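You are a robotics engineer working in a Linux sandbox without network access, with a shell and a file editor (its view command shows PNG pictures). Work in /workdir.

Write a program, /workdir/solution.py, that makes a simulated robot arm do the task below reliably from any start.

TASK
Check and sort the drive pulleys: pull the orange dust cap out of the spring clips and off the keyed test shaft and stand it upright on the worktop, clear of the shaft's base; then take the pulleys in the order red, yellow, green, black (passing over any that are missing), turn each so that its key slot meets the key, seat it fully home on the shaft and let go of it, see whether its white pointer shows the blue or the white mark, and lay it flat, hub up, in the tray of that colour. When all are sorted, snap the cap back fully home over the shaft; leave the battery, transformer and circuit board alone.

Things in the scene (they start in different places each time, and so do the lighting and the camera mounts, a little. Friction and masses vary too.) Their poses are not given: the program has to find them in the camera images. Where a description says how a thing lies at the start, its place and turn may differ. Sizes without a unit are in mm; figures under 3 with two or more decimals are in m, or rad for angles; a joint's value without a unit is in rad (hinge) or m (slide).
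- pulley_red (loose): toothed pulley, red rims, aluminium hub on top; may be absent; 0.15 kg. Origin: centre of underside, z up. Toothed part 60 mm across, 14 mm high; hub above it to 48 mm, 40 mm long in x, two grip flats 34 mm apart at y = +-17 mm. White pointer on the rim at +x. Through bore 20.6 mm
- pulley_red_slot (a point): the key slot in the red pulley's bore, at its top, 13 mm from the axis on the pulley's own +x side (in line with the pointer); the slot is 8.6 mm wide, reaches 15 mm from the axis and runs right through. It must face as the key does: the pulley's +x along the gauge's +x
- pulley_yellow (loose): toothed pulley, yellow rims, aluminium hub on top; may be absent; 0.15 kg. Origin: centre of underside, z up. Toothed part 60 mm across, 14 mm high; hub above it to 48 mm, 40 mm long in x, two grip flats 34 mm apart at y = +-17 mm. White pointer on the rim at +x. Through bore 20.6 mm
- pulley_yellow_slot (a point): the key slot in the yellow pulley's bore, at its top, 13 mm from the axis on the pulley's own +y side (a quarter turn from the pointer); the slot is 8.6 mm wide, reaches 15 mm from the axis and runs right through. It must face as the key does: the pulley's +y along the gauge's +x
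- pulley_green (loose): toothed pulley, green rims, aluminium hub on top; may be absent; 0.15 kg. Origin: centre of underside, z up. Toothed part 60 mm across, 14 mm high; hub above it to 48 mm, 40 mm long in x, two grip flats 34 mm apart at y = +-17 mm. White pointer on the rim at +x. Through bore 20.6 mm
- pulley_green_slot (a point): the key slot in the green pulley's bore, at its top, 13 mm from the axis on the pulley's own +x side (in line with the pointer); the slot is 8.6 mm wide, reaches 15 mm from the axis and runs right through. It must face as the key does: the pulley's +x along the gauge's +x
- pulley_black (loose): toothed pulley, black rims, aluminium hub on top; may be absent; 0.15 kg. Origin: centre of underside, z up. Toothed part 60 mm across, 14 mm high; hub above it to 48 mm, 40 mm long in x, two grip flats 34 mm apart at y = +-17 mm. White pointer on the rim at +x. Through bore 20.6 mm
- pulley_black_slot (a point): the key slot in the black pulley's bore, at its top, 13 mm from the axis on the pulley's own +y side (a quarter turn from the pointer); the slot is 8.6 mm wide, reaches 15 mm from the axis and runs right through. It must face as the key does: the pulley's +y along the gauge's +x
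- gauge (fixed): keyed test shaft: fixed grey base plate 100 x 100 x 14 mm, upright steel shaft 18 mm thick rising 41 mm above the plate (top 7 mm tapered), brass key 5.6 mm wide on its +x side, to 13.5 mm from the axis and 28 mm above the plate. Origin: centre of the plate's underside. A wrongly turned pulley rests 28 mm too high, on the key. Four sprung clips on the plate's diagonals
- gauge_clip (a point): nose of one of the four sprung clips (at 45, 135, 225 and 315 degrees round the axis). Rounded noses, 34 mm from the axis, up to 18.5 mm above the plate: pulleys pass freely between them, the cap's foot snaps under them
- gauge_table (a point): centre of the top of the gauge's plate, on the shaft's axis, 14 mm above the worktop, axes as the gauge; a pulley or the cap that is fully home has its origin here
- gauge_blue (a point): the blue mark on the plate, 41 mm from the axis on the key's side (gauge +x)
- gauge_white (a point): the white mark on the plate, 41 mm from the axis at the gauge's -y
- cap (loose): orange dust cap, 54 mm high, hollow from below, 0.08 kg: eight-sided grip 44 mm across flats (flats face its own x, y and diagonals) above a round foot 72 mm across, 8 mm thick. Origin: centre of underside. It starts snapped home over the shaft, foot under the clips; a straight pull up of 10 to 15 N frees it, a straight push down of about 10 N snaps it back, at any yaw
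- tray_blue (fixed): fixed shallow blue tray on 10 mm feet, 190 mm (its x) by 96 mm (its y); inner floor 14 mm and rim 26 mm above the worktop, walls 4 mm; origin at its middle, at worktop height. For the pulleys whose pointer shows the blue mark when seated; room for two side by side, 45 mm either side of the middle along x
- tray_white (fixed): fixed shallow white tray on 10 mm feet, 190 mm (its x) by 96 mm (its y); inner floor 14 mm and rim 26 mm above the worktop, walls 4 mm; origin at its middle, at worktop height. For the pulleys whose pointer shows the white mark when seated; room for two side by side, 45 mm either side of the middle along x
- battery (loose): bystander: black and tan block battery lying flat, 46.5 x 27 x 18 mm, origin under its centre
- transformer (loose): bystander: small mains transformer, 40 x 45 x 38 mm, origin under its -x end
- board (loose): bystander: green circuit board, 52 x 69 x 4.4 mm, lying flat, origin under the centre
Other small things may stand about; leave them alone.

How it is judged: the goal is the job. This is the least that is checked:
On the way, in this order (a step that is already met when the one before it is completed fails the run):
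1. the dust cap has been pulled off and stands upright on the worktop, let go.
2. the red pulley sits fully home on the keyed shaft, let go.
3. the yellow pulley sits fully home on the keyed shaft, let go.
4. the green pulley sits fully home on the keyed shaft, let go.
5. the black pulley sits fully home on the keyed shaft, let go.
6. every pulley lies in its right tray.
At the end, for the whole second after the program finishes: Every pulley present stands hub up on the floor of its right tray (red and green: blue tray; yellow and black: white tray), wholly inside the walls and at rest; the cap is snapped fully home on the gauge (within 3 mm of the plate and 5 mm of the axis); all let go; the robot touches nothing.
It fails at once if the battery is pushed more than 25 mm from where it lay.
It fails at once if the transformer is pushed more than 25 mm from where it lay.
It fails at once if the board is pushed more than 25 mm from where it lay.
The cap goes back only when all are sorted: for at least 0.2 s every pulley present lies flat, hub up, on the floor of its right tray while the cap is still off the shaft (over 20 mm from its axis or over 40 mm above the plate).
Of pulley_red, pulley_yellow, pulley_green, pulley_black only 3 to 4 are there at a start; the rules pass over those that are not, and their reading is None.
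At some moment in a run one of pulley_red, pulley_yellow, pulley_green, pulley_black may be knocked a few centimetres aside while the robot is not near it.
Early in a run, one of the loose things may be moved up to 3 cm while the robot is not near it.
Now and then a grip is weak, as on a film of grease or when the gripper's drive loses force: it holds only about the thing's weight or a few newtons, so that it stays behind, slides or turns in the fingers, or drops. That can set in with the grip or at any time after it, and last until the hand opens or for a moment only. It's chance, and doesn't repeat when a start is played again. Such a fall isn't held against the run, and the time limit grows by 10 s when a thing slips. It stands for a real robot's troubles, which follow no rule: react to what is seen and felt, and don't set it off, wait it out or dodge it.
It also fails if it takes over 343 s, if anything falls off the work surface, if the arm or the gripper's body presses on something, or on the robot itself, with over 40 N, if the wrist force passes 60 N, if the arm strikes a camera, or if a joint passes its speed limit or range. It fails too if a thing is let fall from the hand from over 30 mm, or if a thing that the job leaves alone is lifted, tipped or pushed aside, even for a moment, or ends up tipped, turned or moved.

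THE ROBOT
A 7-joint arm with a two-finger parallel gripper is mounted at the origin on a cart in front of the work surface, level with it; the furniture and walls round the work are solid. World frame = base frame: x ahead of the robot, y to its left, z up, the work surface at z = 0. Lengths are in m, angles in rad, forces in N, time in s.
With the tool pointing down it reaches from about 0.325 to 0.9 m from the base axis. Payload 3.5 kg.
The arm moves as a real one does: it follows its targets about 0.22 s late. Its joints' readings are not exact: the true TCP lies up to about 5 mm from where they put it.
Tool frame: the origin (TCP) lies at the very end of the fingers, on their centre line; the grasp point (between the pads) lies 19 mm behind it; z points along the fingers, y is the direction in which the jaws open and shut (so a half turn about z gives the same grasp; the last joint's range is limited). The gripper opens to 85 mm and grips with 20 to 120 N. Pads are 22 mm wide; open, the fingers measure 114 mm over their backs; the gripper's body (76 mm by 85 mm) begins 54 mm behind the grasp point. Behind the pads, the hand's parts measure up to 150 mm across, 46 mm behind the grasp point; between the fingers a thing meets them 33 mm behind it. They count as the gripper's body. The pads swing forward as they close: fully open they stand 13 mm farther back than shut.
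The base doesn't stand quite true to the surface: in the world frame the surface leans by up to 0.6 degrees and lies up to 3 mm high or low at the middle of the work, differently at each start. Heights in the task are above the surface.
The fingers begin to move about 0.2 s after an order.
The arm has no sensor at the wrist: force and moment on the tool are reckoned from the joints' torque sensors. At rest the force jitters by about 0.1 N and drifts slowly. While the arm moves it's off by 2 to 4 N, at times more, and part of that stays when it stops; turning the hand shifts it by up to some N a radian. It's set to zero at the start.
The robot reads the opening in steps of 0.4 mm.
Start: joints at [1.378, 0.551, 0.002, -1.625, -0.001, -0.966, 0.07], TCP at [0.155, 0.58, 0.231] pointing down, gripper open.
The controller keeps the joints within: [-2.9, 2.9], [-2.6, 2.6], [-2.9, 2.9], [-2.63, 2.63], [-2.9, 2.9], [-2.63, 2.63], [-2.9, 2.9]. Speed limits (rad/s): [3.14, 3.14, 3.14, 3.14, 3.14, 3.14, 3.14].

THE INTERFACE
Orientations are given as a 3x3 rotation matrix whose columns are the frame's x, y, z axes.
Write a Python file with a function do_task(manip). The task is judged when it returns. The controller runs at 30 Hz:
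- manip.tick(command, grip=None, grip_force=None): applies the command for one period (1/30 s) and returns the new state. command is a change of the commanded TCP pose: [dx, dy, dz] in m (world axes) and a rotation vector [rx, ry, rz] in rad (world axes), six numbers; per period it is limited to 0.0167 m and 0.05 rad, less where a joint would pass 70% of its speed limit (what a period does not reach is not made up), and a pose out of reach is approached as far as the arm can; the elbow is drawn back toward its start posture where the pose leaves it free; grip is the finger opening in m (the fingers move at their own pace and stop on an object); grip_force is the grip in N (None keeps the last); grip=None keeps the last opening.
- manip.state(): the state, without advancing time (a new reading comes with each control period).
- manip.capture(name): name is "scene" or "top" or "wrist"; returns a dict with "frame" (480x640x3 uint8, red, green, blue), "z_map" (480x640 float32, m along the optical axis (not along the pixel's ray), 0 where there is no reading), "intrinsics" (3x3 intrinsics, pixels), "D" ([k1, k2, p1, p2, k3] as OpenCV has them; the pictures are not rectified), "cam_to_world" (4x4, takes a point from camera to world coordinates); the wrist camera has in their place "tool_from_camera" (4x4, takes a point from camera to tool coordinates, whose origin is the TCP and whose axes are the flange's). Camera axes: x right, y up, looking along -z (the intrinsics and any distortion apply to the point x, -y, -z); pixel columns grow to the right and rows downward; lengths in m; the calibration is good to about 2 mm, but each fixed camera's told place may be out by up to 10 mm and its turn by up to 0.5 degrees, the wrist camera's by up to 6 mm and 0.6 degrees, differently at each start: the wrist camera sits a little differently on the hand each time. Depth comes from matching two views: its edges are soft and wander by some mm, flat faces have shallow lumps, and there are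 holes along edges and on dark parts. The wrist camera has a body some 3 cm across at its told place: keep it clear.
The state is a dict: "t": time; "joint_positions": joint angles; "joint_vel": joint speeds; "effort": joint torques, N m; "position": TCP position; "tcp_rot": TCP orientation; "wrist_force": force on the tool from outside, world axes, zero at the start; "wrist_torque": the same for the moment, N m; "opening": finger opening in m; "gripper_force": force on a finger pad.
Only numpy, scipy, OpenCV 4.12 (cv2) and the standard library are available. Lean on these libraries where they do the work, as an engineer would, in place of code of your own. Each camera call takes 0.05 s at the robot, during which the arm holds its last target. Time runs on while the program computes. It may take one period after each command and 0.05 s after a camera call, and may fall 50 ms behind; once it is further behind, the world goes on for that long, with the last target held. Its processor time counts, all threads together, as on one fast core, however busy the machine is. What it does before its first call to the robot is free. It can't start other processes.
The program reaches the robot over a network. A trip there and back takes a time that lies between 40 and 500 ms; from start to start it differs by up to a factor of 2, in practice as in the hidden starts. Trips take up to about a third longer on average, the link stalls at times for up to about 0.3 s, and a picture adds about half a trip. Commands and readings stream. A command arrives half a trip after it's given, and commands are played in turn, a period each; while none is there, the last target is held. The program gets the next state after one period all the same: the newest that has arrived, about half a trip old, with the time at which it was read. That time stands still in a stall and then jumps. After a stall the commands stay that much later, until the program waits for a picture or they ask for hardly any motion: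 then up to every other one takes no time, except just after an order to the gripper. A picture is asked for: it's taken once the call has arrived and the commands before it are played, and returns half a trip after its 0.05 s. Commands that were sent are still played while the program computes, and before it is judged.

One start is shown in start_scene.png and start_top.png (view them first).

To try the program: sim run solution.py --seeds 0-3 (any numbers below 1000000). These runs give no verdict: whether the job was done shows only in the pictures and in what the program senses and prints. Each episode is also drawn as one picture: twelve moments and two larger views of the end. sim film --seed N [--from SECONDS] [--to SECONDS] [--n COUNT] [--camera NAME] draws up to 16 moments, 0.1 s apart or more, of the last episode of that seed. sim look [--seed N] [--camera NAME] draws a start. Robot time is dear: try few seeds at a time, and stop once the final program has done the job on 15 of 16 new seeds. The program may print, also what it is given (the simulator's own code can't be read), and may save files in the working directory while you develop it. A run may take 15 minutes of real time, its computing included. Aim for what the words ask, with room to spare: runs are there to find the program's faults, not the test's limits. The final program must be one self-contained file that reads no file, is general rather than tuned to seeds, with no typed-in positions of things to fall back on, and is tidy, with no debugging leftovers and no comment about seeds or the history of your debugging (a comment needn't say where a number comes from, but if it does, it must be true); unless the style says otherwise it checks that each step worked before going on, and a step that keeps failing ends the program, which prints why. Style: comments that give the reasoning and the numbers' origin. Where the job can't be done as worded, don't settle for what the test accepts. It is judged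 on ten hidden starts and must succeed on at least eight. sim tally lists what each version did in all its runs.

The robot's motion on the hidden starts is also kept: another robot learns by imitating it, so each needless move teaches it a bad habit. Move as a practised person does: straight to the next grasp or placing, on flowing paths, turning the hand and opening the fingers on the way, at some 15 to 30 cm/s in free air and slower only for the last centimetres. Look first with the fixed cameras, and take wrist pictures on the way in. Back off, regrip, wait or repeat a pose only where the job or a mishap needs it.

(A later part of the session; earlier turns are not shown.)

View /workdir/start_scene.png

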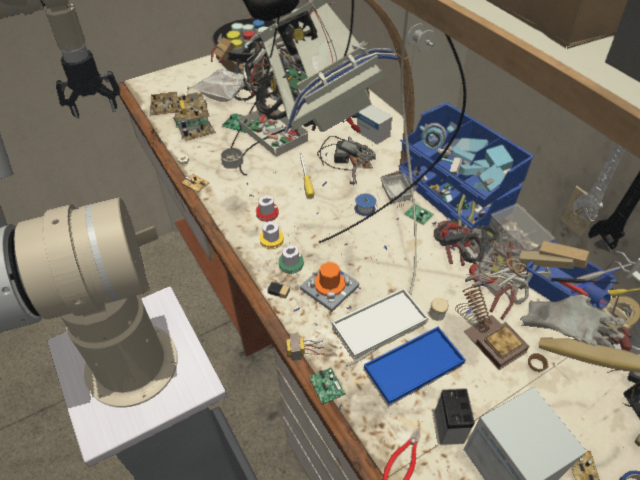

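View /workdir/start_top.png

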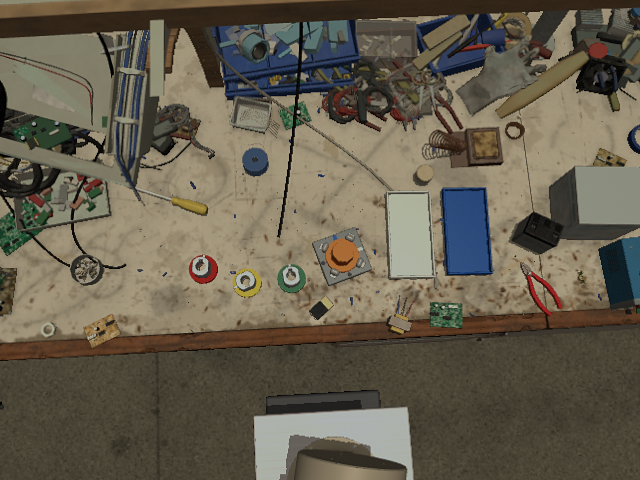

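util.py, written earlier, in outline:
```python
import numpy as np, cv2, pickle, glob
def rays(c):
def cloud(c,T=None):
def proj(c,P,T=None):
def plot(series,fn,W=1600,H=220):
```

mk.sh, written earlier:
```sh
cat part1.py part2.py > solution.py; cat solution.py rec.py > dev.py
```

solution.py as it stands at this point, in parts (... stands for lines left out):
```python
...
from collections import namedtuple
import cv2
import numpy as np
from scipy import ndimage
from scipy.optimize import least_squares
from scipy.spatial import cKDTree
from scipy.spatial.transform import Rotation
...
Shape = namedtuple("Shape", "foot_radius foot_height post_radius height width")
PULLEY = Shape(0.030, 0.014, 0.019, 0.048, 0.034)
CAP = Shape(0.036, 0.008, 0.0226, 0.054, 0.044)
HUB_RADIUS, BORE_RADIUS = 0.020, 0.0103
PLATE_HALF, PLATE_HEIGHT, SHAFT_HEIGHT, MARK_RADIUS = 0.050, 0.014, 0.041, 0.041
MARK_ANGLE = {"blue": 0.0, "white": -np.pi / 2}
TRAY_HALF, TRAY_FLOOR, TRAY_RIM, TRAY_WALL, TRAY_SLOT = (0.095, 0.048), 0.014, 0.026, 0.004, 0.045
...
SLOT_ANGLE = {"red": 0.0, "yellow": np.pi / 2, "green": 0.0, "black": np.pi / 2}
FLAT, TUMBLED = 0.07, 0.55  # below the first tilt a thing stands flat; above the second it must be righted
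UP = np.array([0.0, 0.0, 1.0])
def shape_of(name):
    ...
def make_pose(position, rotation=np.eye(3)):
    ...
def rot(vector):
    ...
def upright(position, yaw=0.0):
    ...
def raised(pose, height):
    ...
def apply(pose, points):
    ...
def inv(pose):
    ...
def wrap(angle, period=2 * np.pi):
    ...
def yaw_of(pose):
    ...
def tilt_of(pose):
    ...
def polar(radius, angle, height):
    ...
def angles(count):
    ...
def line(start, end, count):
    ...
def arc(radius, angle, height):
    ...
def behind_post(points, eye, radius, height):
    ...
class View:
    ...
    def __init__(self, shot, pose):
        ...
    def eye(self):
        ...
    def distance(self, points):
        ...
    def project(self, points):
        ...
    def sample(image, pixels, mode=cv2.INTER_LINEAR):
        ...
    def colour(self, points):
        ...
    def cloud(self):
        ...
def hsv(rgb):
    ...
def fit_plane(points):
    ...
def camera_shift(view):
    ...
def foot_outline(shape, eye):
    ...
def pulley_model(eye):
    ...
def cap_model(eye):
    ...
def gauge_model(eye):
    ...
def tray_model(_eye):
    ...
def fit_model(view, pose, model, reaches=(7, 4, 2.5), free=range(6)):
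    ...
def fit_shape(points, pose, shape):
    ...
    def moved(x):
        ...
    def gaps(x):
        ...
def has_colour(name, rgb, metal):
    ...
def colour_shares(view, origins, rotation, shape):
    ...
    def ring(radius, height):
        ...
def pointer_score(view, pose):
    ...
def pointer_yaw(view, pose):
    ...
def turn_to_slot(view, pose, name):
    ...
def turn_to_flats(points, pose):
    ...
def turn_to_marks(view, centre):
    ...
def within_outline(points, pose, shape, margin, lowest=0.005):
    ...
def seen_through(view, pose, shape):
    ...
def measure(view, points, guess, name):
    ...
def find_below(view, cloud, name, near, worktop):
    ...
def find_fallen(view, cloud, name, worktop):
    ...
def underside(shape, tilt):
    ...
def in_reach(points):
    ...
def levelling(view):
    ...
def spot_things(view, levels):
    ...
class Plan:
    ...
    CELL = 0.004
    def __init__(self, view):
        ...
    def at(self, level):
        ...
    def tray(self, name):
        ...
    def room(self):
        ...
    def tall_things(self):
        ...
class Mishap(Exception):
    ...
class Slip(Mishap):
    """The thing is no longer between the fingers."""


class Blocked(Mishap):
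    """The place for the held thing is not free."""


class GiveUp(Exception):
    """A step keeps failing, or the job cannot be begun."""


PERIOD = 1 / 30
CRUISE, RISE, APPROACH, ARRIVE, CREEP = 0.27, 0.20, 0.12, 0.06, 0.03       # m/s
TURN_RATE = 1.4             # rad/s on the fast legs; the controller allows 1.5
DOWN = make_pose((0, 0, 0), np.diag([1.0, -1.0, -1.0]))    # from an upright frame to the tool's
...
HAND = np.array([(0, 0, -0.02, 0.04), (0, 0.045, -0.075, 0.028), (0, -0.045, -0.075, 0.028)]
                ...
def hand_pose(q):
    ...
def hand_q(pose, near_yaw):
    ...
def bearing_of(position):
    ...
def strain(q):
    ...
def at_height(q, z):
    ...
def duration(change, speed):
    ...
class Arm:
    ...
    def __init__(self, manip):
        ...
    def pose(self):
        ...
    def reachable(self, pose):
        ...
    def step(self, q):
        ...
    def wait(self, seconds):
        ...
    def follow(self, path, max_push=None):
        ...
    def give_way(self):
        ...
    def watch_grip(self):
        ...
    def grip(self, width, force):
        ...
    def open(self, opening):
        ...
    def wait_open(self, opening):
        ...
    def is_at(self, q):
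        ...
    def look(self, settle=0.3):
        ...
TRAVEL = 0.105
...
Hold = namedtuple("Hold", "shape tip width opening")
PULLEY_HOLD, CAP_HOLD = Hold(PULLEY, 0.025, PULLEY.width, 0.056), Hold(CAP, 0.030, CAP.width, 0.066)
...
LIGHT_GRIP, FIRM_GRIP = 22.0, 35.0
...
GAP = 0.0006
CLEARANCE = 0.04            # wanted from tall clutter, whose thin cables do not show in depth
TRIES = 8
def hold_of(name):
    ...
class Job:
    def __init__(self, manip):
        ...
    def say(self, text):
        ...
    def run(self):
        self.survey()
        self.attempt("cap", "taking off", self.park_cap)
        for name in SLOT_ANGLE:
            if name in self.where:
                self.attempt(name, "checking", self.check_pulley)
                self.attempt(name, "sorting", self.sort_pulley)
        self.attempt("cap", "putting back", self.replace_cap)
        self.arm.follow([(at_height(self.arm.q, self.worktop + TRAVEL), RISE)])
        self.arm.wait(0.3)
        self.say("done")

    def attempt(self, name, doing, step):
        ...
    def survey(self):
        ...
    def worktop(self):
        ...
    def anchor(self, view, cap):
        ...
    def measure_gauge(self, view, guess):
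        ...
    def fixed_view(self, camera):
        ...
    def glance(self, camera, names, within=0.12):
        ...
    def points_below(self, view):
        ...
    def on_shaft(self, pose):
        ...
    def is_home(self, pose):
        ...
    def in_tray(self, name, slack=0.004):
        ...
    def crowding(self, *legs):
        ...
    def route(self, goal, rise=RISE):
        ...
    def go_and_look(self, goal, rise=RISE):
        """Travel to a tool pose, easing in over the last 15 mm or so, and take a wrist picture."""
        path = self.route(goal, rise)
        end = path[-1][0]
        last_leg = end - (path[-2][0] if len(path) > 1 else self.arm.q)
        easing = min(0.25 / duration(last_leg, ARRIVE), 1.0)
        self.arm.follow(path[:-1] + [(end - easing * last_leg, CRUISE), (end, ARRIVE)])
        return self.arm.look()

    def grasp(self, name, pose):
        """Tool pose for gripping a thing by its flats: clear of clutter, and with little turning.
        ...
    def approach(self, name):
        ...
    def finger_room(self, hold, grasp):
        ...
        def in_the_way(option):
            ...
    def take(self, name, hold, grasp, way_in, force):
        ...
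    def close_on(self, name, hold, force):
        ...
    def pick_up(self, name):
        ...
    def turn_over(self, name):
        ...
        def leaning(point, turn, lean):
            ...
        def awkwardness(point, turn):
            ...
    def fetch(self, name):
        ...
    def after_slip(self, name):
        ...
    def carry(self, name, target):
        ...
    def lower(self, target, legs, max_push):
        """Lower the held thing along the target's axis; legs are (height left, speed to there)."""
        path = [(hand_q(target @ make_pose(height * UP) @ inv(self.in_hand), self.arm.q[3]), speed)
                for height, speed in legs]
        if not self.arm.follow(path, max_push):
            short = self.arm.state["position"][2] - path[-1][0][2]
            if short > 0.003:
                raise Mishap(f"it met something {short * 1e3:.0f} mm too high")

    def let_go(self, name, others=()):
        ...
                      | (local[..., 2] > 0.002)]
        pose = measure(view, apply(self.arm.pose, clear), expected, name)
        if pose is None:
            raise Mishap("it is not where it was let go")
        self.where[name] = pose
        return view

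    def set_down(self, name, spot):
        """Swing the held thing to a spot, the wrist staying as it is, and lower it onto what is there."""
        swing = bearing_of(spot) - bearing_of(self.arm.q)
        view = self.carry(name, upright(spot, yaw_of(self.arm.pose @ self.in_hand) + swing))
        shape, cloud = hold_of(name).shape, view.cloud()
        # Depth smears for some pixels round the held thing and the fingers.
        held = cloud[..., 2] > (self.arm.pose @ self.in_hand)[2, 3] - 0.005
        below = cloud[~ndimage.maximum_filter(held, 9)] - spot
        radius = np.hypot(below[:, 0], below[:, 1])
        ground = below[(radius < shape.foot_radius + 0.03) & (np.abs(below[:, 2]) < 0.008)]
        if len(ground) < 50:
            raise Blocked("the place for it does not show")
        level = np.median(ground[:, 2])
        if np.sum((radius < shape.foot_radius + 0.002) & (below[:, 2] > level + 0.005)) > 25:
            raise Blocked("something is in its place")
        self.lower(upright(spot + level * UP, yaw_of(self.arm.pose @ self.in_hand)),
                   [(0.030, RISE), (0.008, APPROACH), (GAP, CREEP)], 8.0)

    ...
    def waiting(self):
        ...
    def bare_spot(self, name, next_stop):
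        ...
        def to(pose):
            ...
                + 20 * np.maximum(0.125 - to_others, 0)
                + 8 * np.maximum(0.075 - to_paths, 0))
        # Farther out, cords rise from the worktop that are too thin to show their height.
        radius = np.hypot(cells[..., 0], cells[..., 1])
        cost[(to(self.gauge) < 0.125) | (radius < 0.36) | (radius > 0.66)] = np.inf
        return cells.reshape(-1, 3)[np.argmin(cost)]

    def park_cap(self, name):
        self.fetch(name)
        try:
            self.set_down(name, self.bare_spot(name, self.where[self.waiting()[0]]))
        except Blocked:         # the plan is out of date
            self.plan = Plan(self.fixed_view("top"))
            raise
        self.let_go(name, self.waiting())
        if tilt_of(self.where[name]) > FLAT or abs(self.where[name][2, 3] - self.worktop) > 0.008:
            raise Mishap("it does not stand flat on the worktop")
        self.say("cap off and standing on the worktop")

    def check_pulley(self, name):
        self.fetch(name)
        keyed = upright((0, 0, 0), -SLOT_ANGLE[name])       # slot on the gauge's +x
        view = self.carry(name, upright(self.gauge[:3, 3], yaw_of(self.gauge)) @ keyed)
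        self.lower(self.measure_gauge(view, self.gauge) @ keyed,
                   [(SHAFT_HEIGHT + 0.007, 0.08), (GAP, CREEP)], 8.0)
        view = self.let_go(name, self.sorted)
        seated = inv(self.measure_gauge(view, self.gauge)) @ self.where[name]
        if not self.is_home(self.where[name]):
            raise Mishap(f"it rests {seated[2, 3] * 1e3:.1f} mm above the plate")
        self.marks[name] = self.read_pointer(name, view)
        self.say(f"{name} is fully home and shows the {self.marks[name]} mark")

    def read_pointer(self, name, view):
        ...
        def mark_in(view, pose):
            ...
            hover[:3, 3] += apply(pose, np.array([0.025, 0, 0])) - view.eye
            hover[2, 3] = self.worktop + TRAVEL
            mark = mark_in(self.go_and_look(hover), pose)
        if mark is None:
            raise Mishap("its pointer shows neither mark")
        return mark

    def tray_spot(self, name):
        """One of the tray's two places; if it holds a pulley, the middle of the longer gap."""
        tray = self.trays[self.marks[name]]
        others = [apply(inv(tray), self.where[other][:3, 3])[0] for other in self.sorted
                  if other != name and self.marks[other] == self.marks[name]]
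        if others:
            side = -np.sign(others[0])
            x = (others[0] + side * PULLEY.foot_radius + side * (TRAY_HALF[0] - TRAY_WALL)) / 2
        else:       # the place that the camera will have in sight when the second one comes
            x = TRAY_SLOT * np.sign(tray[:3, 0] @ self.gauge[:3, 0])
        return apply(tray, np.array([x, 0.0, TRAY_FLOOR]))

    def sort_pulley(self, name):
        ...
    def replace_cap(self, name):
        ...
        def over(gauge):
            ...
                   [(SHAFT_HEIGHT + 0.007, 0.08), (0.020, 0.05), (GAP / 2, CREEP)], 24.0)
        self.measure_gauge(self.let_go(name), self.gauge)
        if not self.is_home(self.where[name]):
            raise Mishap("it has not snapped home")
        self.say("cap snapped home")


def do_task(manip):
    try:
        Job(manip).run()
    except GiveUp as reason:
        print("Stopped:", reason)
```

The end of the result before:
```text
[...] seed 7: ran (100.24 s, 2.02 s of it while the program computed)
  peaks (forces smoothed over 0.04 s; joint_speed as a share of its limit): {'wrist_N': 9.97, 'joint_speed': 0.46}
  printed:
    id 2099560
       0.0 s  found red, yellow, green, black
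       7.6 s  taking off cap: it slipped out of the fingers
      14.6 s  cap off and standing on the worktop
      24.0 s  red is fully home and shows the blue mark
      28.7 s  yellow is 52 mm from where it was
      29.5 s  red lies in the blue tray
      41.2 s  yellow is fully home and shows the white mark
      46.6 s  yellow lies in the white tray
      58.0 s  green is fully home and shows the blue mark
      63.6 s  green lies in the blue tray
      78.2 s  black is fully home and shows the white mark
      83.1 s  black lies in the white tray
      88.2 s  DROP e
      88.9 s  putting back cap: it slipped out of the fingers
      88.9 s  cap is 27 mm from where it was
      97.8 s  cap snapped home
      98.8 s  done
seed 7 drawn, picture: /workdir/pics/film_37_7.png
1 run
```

```bash
cd /workdir && sim film --seed 7 --from 88 --to 99 --n 12
```

```bash
cd /workdir && sim run solution.py --seeds 100-103
```

```text
picture: /workdir/pics/part_4_7.png
```

```text
seed 100: ran (88.68 s, 0.18 s of it while the program computed)
  peaks (forces smoothed over 0.04 s; joint_speed as a share of its limit): {'wrist_N': 10.81, 'joint_speed': 0.46}
  printed:
       0.0 s  found red, yellow, green, black
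      10.7 s  cap off and standing on the worktop
      22.0 s  red is fully home and shows the blue mark
      26.0 s  black is 35 mm from where it was
      26.8 s  red lies in the blue tray
      38.0 s  yellow is fully home and shows the white mark
      44.3 s  yellow lies in the white tray
      54.5 s  green is fully home and shows the blue mark
      59.3 s  green lies in the blue tray
      71.0 s  black is fully home and shows the white mark
      76.3 s  black lies in the white tray
      86.2 s  cap snapped home
      87.2 s  done
seed 101: stopped at 70.60 s: the arm or the gripper's body pressed on something with over 40 N (arm upper2 on worktop_c0) (70.6 s, 0.21 s of it while the program computed)
  peaks (forces smoothed over 0.04 s; joint_speed as a share of its limit): {'wrist_N': 17.38, 'joint_speed': 0.65}
  printed:
       0.0 s  found red, yellow, green, black
      11.1 s  cap off and standing on the worktop
      20.5 s  red is fully home and shows the blue mark
      25.0 s  red lies in the blue tray
      33.9 s  red is 40 mm from where it was
      34.6 s  yellow is fully home and shows the white mark
      39.9 s  yellow lies in the white tray
      50.8 s  green is fully home and shows the blue mark
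      54.6 s  sorting green: it met something 8 mm too high
      57.2 s  sorting green: it met something 7 mm too high
      59.9 s  sorting green: it met something 8 mm too high
      62.5 s  sorting green: it met something 7 mm too high
      66.0 s  sorting green: it does not lie flat inside the tray
      69.7 s  sorting green: it met something 10 mm too high
seed 102: ran (69.7 s, 0.13 s of it while the program computed)
  peaks (forces smoothed over 0.04 s; joint_speed as a share of its limit): {'wrist_N': 10.4, 'joint_speed': 0.36}
  printed:
       0.0 s  found red, green, black
      10.9 s  cap off and standing on the worktop
      21.9 s  red is fully home and shows the blue mark
      26.7 s  red lies in the blue tray
      37.0 s  green is fully home and shows the blue mark
      41.9 s  green lies in the blue tray
      52.1 s  black is fully home and shows the white mark
      57.7 s  black lies in the white tray
      67.2 s  cap snapped home
      68.2 s  done
seed 103: ran (98.48 s, 0.2 s of it while the program computed)
  peaks (forces smoothed over 0.04 s; joint_speed as a share of its limit): {'wrist_N': 20.99, 'joint_speed': 0.47}
  printed:
       0.0 s  found red, yellow, green, black
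      10.4 s  cap off and standing on the worktop
      22.4 s  red is fully home and shows the blue mark
      27.0 s  green is 40 mm from where it was
      27.8 s  red lies in the blue tray
      39.7 s  yellow is fully home and shows the white mark
      44.5 s  yellow lies in the white tray
      58.3 s  green is fully home and shows the blue mark
      66.4 s  green lies in the blue tray
      78.1 s  black is fully home and shows the white mark
      79.9 s  sorting black: it slipped out of the fingers
      87.2 s  black lies in the white tray
      96.0 s  cap snapped home
      97.0 s  done
seed 100 drawn, picture: /workdir/pics/film_41_100.png
seed 101 drawn, picture: /workdir/pics/film_41_101.png
seed 102 drawn, picture: /workdir/pics/film_41_102.png
seed 103 drawn, picture: /workdir/pics/film_41_103.png
4 run
```

View /workdir/pics/film_41_101.png

View /workdir/pics/part_4_7.png

```bash
cd /workdir && sim film --seed 101 --from 30 --to 70.5 --n 16 --camera top
```

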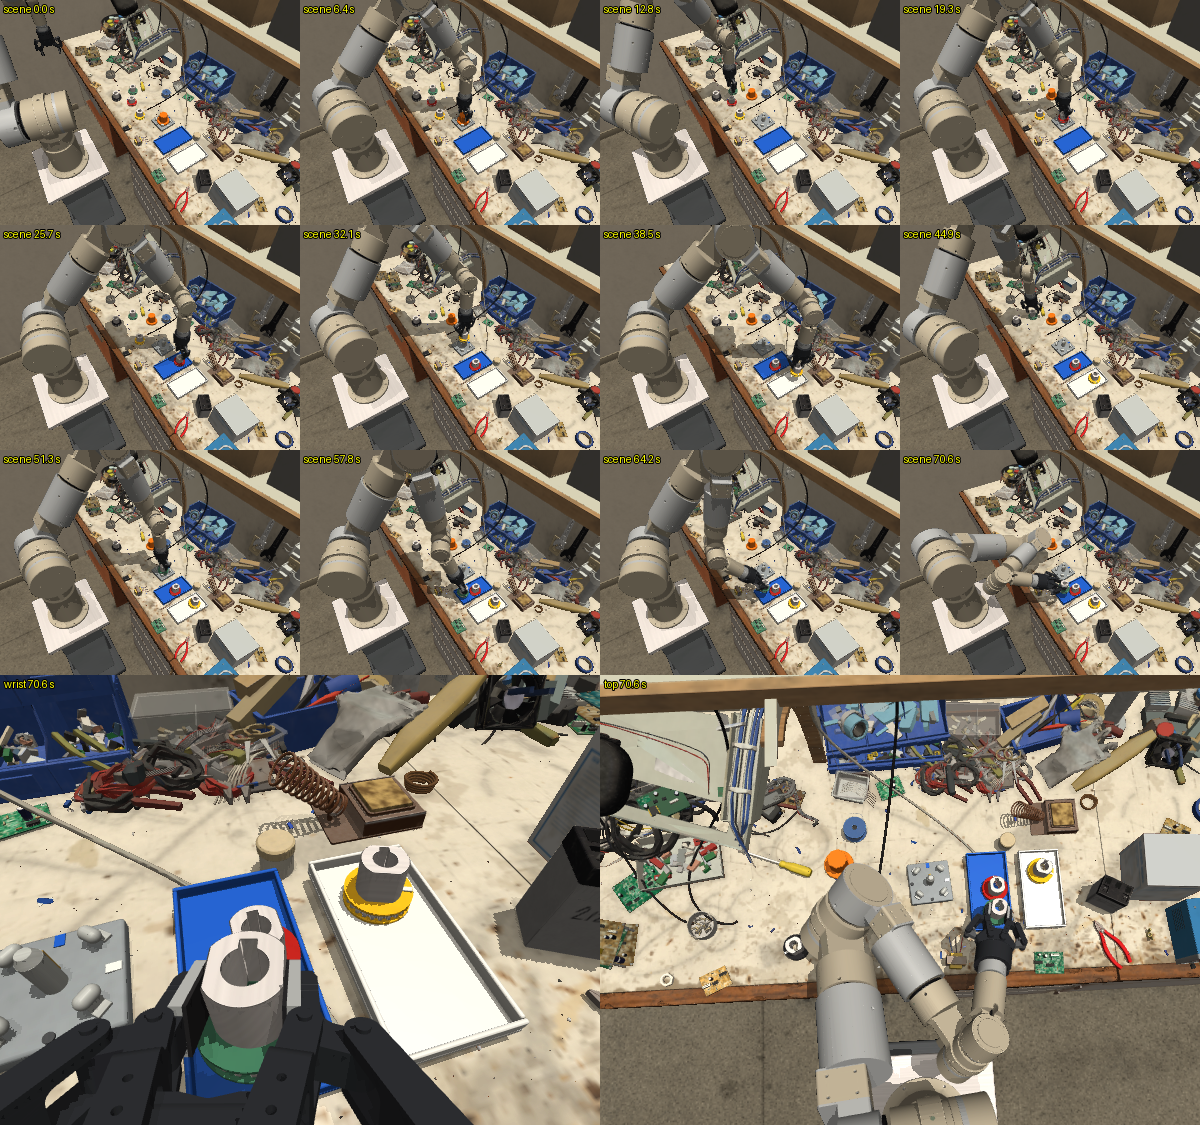

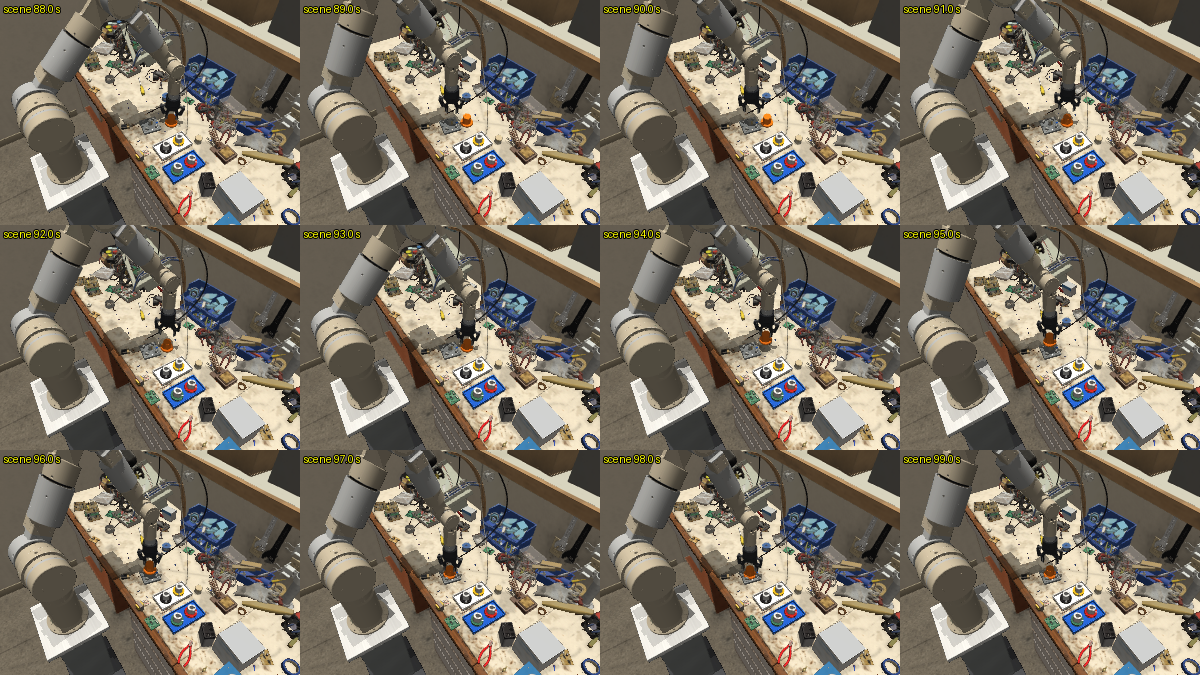

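```text
picture: /workdir/pics/part_5_101.png
```

```bash
cd /workdir && cat > e10.py <<'E'
from ed import sub, between
s=open('part2.py').read()
s=sub(s,'''class GiveUp(Exception):''','''class Askew(Mishap):
    """The thing has turned so far in the fingers that the hand cannot lean to match."""


class GiveUp(Exception):''')
s=sub(s,'''        self.attempt("cap", "putting back", self.replace_cap)
''','''        self.attempt("cap", "putting back", self.replace_cap)
        self.sort_strays()
''')
s=sub(s,'''        if not self.arm.follow(path, max_push):
            short = self.arm.state["position"][2] - path[-1][0][2]
            if short > 0.003:
                raise Mishap(f"it met something {short * 1e3:.0f} mm too high")
''','''        end = path[-1][0]
        if np.hypot(end[4], end[5]) > FLAT and strain(end) > 0.05:
            raise Askew("it has turned in the fingers")
        if not self.arm.follow(path, max_push):
            short = self.arm.state["position"][2] - end[2]
            if short > 0.003:
                raise Blocked(f"it met something {short * 1e3:.0f} mm too high")
''')
s=sub(s,'''    def set_down(self, name, spot):
        """Swing the held thing to a spot, the wrist staying as it is, and lower it onto what is there."""
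        swing = bearing_of(spot) - bearing_of(self.arm.q)
        view = self.carry(name, upright(spot, yaw_of(self.arm.pose @ self.in_hand) + swing))
''','''    def swung_to(self, spot):
        """Upright pose for the held thing at a spot; the wrist stays as it is unless that strains it."""
        yaw = yaw_of(self.arm.pose @ self.in_hand) + bearing_of(spot) - bearing_of(self.arm.q)
        return min((upright(spot, yaw + turn) for turn in (0, 0.8, -0.8, 1.6, -1.6, 2.4, -2.4)),
                   key=lambda pose: strain(self.arm.reachable(pose @ inv(self.in_hand))))

    def set_down(self, name, spot):
        """Carry the held thing to a spot and lower it onto what is there."""
        view = self.carry(name, self.swung_to(spot))
''')
s=between(s,"    def park_cap(self, name):","    def check_pulley",'''    def put_aside(self, name, next_stop):
        """Stand the held thing on the bare worktop."""
        try:
            self.set_down(name, self.bare_spot(name, next_stop))
        except Blocked:         # the plan is out of date
            self.plan = Plan(self.fixed_view("top"))
            raise
        self.let_go(name, [other for other in self.waiting() if other != name])

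    def park_cap(self, name):
        self.fetch(name)
        self.put_aside(name, self.where[self.waiting()[0]])
        if tilt_of(self.where[name]) > FLAT or abs(self.where[name][2, 3] - self.worktop) > 0.008:
            raise Mishap("it does not stand flat on the worktop")
        self.say("cap off and standing on the worktop")

''')
s=sub(s,'''        self.lower(self.measure_gauge(view, self.gauge) @ keyed,
                   [(SHAFT_HEIGHT + 0.007, 0.08), (GAP, CREEP)], 8.0)
''','''        try:
            self.lower(self.measure_gauge(view, self.gauge) @ keyed,
                       [(SHAFT_HEIGHT + 0.007, 0.08), (GAP, CREEP)], 8.0)
        except Askew:           # the key fixes its turn, so it needs a new grip
            self.put_aside(name, self.gauge)
            raise
''')
s=between(s,"    def tray_spot(self, name):","def do_task",'''    def neighbours(self, name):
        """The other pulleys in this one's tray, and how far along it they lie from the middle."""
        tray = self.trays[self.marks[name]]
        return {other: apply(inv(tray), self.where[other][:3, 3])[0] for other in self.sorted
                if other != name and self.marks[other] == self.marks[name]}

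    def tray_spot(self, name):
        """One of the tray's two places; if it holds a pulley, the middle of the longer gap."""
        tray = self.trays[self.marks[name]]
        # The first takes the place that the camera will have in sight when the second one comes.
        x = TRAY_SLOT * np.sign(tray[:3, 0] @ self.gauge[:3, 0])
        for taken in self.neighbours(name).values():
            x = (taken - np.sign(taken) * (PULLEY.foot_radius + TRAY_HALF[0] - TRAY_WALL)) / 2
        return apply(tray, np.array([x, 0.0, TRAY_FLOOR]))

    def make_room(self, name):
        """Put back a pulley that has been knocked to the middle of this one's tray.

        At 18 mm from the middle it leaves a gap with 9.5 mm to spare at each end; the tray's
        place is known to some 5 mm.
        """
        for other, taken in self.neighbours(name).items():
            if abs(taken) < 0.018:
                if self.arm.held_width is not None:
                    self.put_aside(name, self.where[other])
                self.say(f"{other} leaves no room for {name}")
                self.attempt(other, "sorting", self.sort_pulley)

    def sort_pulley(self, name):
        if name not in self.sorted:
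            self.make_room(name)
        # After the check the open fingers are still round it; if it had slid in them, they go lower.
        pivot = (PULLEY.height + PULLEY_HOLD.tip) / 2
        offset = apply(self.where[name], pivot * UP) - apply(self.arm.pose, (PULLEY_HOLD.tip - pivot) * UP)
        if self.arm.held_width is None and self.arm.state["opening"] > 0.05 and np.linalg.norm(offset) < 0.02:
            if np.linalg.norm(offset) > 0.004:
                self.arm.follow([(self.arm.q + np.r_[offset, 0, 0, 0], ARRIVE)])
            self.close_on(name, PULLEY_HOLD, LIGHT_GRIP)
        self.fetch(name)
        try:
            self.set_down(name, self.tray_spot(name))
        except Blocked:         # its neighbour has moved unseen: free the hand and look for it
            for other in self.neighbours(name):
                self.put_aside(name, self.where[other])
                self.approach(other)
            raise
        self.let_go(name, self.waiting())
        if not self.in_tray(name):
            raise Mishap("it does not lie flat inside the tray")
        if name not in self.sorted:
            self.sorted.append(name)
        self.say(f"{name} lies in the {self.marks[name]} tray")

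    def sort_strays(self):
        """Sort again any pulley that was last seen outside its tray; returns whether there was one."""
        strays = [name for name in self.sorted if not self.in_tray(name, slack=0.012)]
        for name in strays:
            self.attempt(name, "sorting", self.sort_pulley)
        return bool(strays)

    def replace_cap(self, name):
        if self.arm.held_width is None:
            self.approach(name)
            self.glance("top", self.sorted)
            if self.sort_strays():
                self.approach(name)
            if self.is_home(self.where[name]):
                return
            self.pick_up(name)
        view = self.carry(name, self.swung_to(self.gauge[:3, 3]))
        gauge = self.measure_gauge(view, self.gauge)
        # It fits at any turn.  The clips take 10 N, from some 18 mm above the plate.
        self.lower(gauge @ upright((0, 0, 0), yaw_of(inv(gauge) @ self.arm.pose @ self.in_hand)),
                   [(SHAFT_HEIGHT + 0.007, 0.08), (0.020, 0.05), (GAP / 2, CREEP)], 24.0)
        self.measure_gauge(self.let_go(name, self.sorted), self.gauge)
        if not self.is_home(self.where[name]):
            raise Mishap("it has not snapped home")
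        self.say("cap snapped home")


''')
open('part2.py','w').write(s)
E
cat ed.py; python3 e10.py && sh mk.sh && sed -n '/def put_aside/,/def check_pulley/p' part2.py; tail -12 part2.py; python3 -m pyflakes solution.py; ls -t data/r_* | head; cat stats.py
```

```text
def sub(s,a,b):
    assert s.count(a)>=1,a
    return s.replace(a,b)
def between(s,a,b,new):
    i=s.index(a);j=s.index(b,i);return s[:i]+new+s[j:]
    def put_aside(self, name, next_stop):
        """Stand the held thing on the bare worktop."""
        try:
            self.set_down(name, self.bare_spot(name, next_stop))
        except Blocked:         # the plan is out of date
            self.plan = Plan(self.fixed_view("top"))
            raise
        self.let_go(name, [other for other in self.waiting() if other != name])

    def park_cap(self, name):
        self.fetch(name)
        self.put_aside(name, self.where[self.waiting()[0]])
        if tilt_of(self.where[name]) > FLAT or abs(self.where[name][2, 3] - self.worktop) > 0.008:
            raise Mishap("it does not stand flat on the worktop")
        self.say("cap off and standing on the worktop")

    def check_pulley(self, name):
                   [(SHAFT_HEIGHT + 0.007, 0.08), (0.020, 0.05), (GAP / 2, CREEP)], 24.0)
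        self.measure_gauge(self.let_go(name, self.sorted), self.gauge)
        if not self.is_home(self.where[name]):
            raise Mishap("it has not snapped home")
        self.say("cap snapped home")


def do_task(manip):
    try:
        Job(manip).run()
    except GiveUp as reason:
        print("Stopped:", reason)
data/r_2099560.pkl
data/r_1981090.pkl
data/r_1875705.pkl
data/r_2103711.pkl
data/r_2269945.pkl
data/r_1880856.pkl
data/r_2267571.pkl
data/r_2213088.pkl
data/r_2032705.pkl
data/r_2069345.pkl
from solution import *
import util,sys,pickle
for k in sys.argv[1:]:
    d=pickle.load(open(f'data/r_{k}.pkl','rb'));ev=d['ev'];o=[];mm={}
    for i in sorted({e['pic'] for e in ev}):
        E={e['model']:e for e in ev if e['pic']==i}
        for m,e in E.items(): mm.setdefault(m,[]).append(e['matched'])
        if 'gauge_model' in E and len(E)>1:
            x=inv(E['gauge_model']['pose'])@[e for m,e in E.items() if m!='gauge_model'][0]['pose']
            if x[2,3]<.02: o.append('%s(%.1f %.1f %.1f %.1f)'%('cap' if 'cap_model' in E else '',*(x[:3,3]*1e3),np.degrees(wrap(yaw_of(x),np.pi/2)) if 'cap_model' not in E else 0))
    q=np.array([l['joint_positions'] for l in d['log']])
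    print(k,d['n'],*o,{m[:3]:round(float(min(v)),2) for m,v in mm.items()})
    print('    trays',[tuple(((inv(d['trays']['blue' if n in('red','green') else 'white'])@p)[:3,3]*1e3).round().astype(int).tolist()) for n,p in d['where'].items() if n!='cap'],'q3',abs(q[:,2]).max().round(2),'q6',q[:,5].max().round(2),'q7',abs(q[:,6]).max().round(2))
```

```bash
cd /workdir && cat > t6.py <<'E'
from solution import *
import util,sys,pickle,glob,os
def tm(eye):
    e,_=tray_model(eye)
    f=np.array([(x,y,TRAY_FLOOR) for x in np.linspace(-.08,.08,15) for y in np.linspace(-.033,.033,7)])
    return e,f
for f in sorted(glob.glob('data/r_*.pkl'),key=os.path.getmtime)[-10:]:
    k=f[7:-4];d=pickle.load(open(f,'rb'));seen=set();o=[]
    for e in d['ev']:
        if e['pic'] in seen or e['model']!='pulley_model': continue
        p=pickle.load(open(f"data/p_{k}_{e['pic']}.pkl",'rb'))
        if p['name']!='wrist': continue
        for m,t in d['trays'].items():
            l=(inv(t)@e['pose'])[:3,3]
            if abs(l[0])<.07 and abs(l[1])<.02 and l[2]>.06:
                seen.add(e['pic']);v=View(p,e['cam'])
                q,s=fit_model(v,t,tm,(12,7,4,2.5))
                o.append('%s%s%.1f'%(m[0],((inv(t)@q)[:3,3]*1e3).round().astype(int).tolist(),s))
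    print(k,*o)
E
python3 t6.py
```

```bash
cd /workdir && sim run dev.py --seeds 101
```

```text
2069345
2032705 b[2, 0, -1]1.0 w[-1, 2, -1]0.8 b[4, -1, -2]1.0 w[0, 2, -1]0.9
2213088 b[-6, 3, -2]0.6 w[4, -1, -1]0.8 b[-1, 3, -1]0.6 w[2, -1, -3]0.9
2267571 b[-3, 4, 0]1.0 w[2, -5, 1]0.5 b[-2, 3, 0]0.9
1880856 b[-2, 2, 1]1.0 w[1, -1, 1]0.7 w[-2, 0, 1]0.5
2269945 b[3, 2, 0]1.0 w[4, 0, 0]0.6 b[2, 1, 0]1.0 w[0, 1, 0]0.7
2103711 b[2, -2, 0]1.0 b[0, -2, -1]0.9 w[1, 4, 0]0.9
1875705 b[-4, -1, 2]1.0 w[0, 0, 1]1.0 b[-3, -1, 1]1.0 w[1, -1, 0]0.9
1981090 b[4, -2, 1]1.0 w[3, -2, 1]0.7 b[3, -3, 0]0.8 w[-7, 0, -1]0.8
2099560 b[0, 1, -2]0.7 w[-4, 2, -1]0.4 b[4, 2, -3]0.8 w[-4, 1, -2]0.8
```

```text
seed 101: ran (94.87 s, 0.24 s of it while the program computed)
  peaks (forces smoothed over 0.04 s; joint_speed as a share of its limit): {'wrist_N': 14.79, 'joint_speed': 0.35}
  printed:
    id 1833242
       0.0 s  found red, yellow, green, black
      11.0 s  cap off and standing on the worktop
      20.4 s  red is fully home and shows the blue mark
      25.0 s  red lies in the blue tray
      33.9 s  red is 40 mm from where it was
      34.6 s  yellow is fully home and shows the white mark
      39.7 s  yellow lies in the white tray
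      50.5 s  green is fully home and shows the blue mark
      50.5 s  red leaves no room for green
      57.8 s  red lies in the blue tray
      65.5 s  green lies in the blue tray
      77.4 s  black is fully home and shows the white mark
      82.3 s  black lies in the white tray
      92.4 s  cap snapped home
      93.4 s  done
seed 101 drawn, picture: /workdir/pics/film_42_101.png
1 run
```

```bash
cd /workdir && python3 - <<'E'
from ed import sub
s=open('part2.py').read()
s=sub(s,'''        At 18 mm from the middle it leaves a gap with 9.5 mm to spare at each end; the tray's
        place is known to some 5 mm.
''','''        At 22 mm from the middle it leaves a gap with 11.5 mm to spare at each end; the fixed
        camera's place for a tray was measured to be out by up to 7 mm.
''')
s=sub(s,"abs(taken) < 0.018","abs(taken) < 0.022")
open('part2.py','w').write(s)
E
sh mk.sh; cat dev.py > blind.py; cat >> blind.py <<'E'
_g=Job.glance
Job.glance=lambda s,c,n,w=.12: _g(s,c,[x for x in n if x not in s.sorted or len(s.sorted)==4],w)
E
sim run blind.py --seeds 101
```

```text
seed 101: ran (106.29 s, 0.38 s of it while the program computed)
  peaks (forces smoothed over 0.04 s; joint_speed as a share of its limit): {'wrist_N': 11.58, 'joint_speed': 0.38}
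  printed:
    id 1833242
       0.0 s  found red, yellow, green, black
      11.0 s  cap off and standing on the worktop
      20.4 s  red is fully home and shows the blue mark
      25.5 s  red lies in the blue tray
      35.3 s  yellow is fully home and shows the white mark
      40.6 s  yellow lies in the white tray
      51.6 s  green is fully home and shows the blue mark
      61.9 s  sorting green: something is in its place
      61.9 s  red leaves no room for green
      68.5 s  red lies in the blue tray
      76.5 s  green lies in the blue tray
      88.7 s  black is fully home and shows the white mark
      93.9 s  black lies in the white tray
     103.8 s  cap snapped home
     104.8 s  done
seed 101 drawn, picture: /workdir/pics/film_43_101.png
1 run
```

View /workdir/pics/film_43_101.png

```bash
cd /workdir && sim run solution.py --seeds 104-107
```

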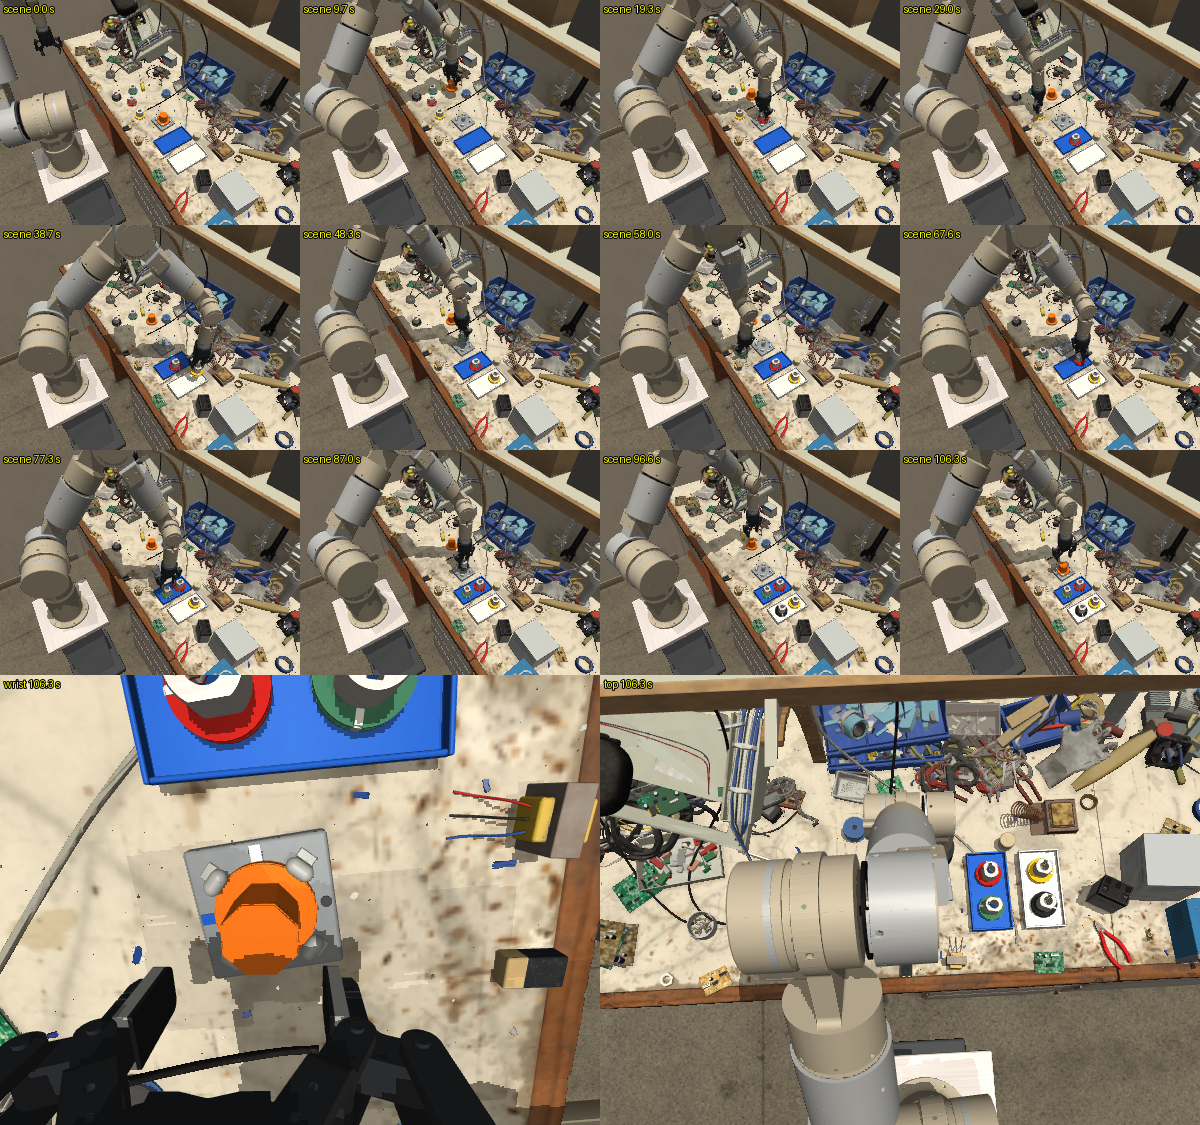

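```text
seed 104: ran (84.11 s, 0.17 s of it while the program computed)
  peaks (forces smoothed over 0.04 s; joint_speed as a share of its limit): {'wrist_N': 14.11, 'joint_speed': 0.54}
  printed:
       0.0 s  found red, yellow, green, black
      10.1 s  cap off and standing on the worktop
      20.6 s  red is fully home and shows the blue mark
      25.7 s  red lies in the blue tray
      35.7 s  red is 19 mm from where it was
      36.4 s  yellow is fully home and shows the white mark
      41.2 s  yellow lies in the white tray
      52.3 s  green is fully home and shows the blue mark
      57.5 s  green lies in the blue tray
      67.9 s  black is fully home and shows the white mark
      72.8 s  black lies in the white tray
      81.7 s  cap snapped home
      82.7 s  done
seed 105: ran (77.92 s, 0.09 s of it while the program computed)
  peaks (forces smoothed over 0.04 s; joint_speed as a share of its limit): {'wrist_N': 10.97, 'joint_speed': 0.38}
  printed:
       0.0 s  found red, yellow, black
       7.2 s  taking off cap: it slipped out of the fingers
      14.1 s  cap off and standing on the worktop
      25.3 s  red is fully home and shows the blue mark
      30.0 s  red lies in the blue tray
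      40.0 s  yellow is fully home and shows the white mark
      45.4 s  yellow lies in the white tray
      60.7 s  black is fully home and shows the white mark
      66.5 s  black lies in the white tray
      75.5 s  cap snapped home
      76.5 s  done
seed 106: ran (81.73 s, 0.09 s of it while the program computed)
  peaks (forces smoothed over 0.04 s; joint_speed as a share of its limit): {'wrist_N': 24.58, 'joint_speed': 0.48}
  printed:
       0.0 s  found yellow, green, black
      11.4 s  cap off and standing on the worktop
      22.3 s  yellow is fully home and shows the white mark
      28.2 s  yellow lies in the white tray
      42.3 s  green is fully home and shows the blue mark
      50.1 s  green lies in the blue tray
      62.4 s  yellow is 13 mm from where it was
      63.4 s  black is fully home and shows the white mark
      69.3 s  black lies in the white tray
      79.2 s  cap snapped home
      80.2 s  done
seed 107: ran (75.19 s, 0.11 s of it while the program computed)
  peaks (forces smoothed over 0.04 s; joint_speed as a share of its limit): {'wrist_N': 15.17, 'joint_speed': 0.42}
  printed:
       0.0 s  found red, yellow, green
      11.7 s  cap off and standing on the worktop
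      20.9 s  red is fully home and shows the blue mark
      26.3 s  red lies in the blue tray
      37.5 s  yellow is fully home and shows the white mark
      42.3 s  yellow lies in the white tray
      48.2 s  checking green: it slipped out of the fingers
      56.3 s  yellow is 15 mm from where it was
      57.3 s  green is fully home and shows the blue mark
      62.9 s  green lies in the blue tray
      72.7 s  cap snapped home
      73.7 s  done
seed 104 drawn, picture: /workdir/pics/film_47_104.png
seed 105 drawn, picture: /workdir/pics/film_47_105.png
seed 106 drawn, picture: /workdir/pics/film_47_106.png
seed 107 drawn, picture: /workdir/pics/film_47_107.png
4 run
```

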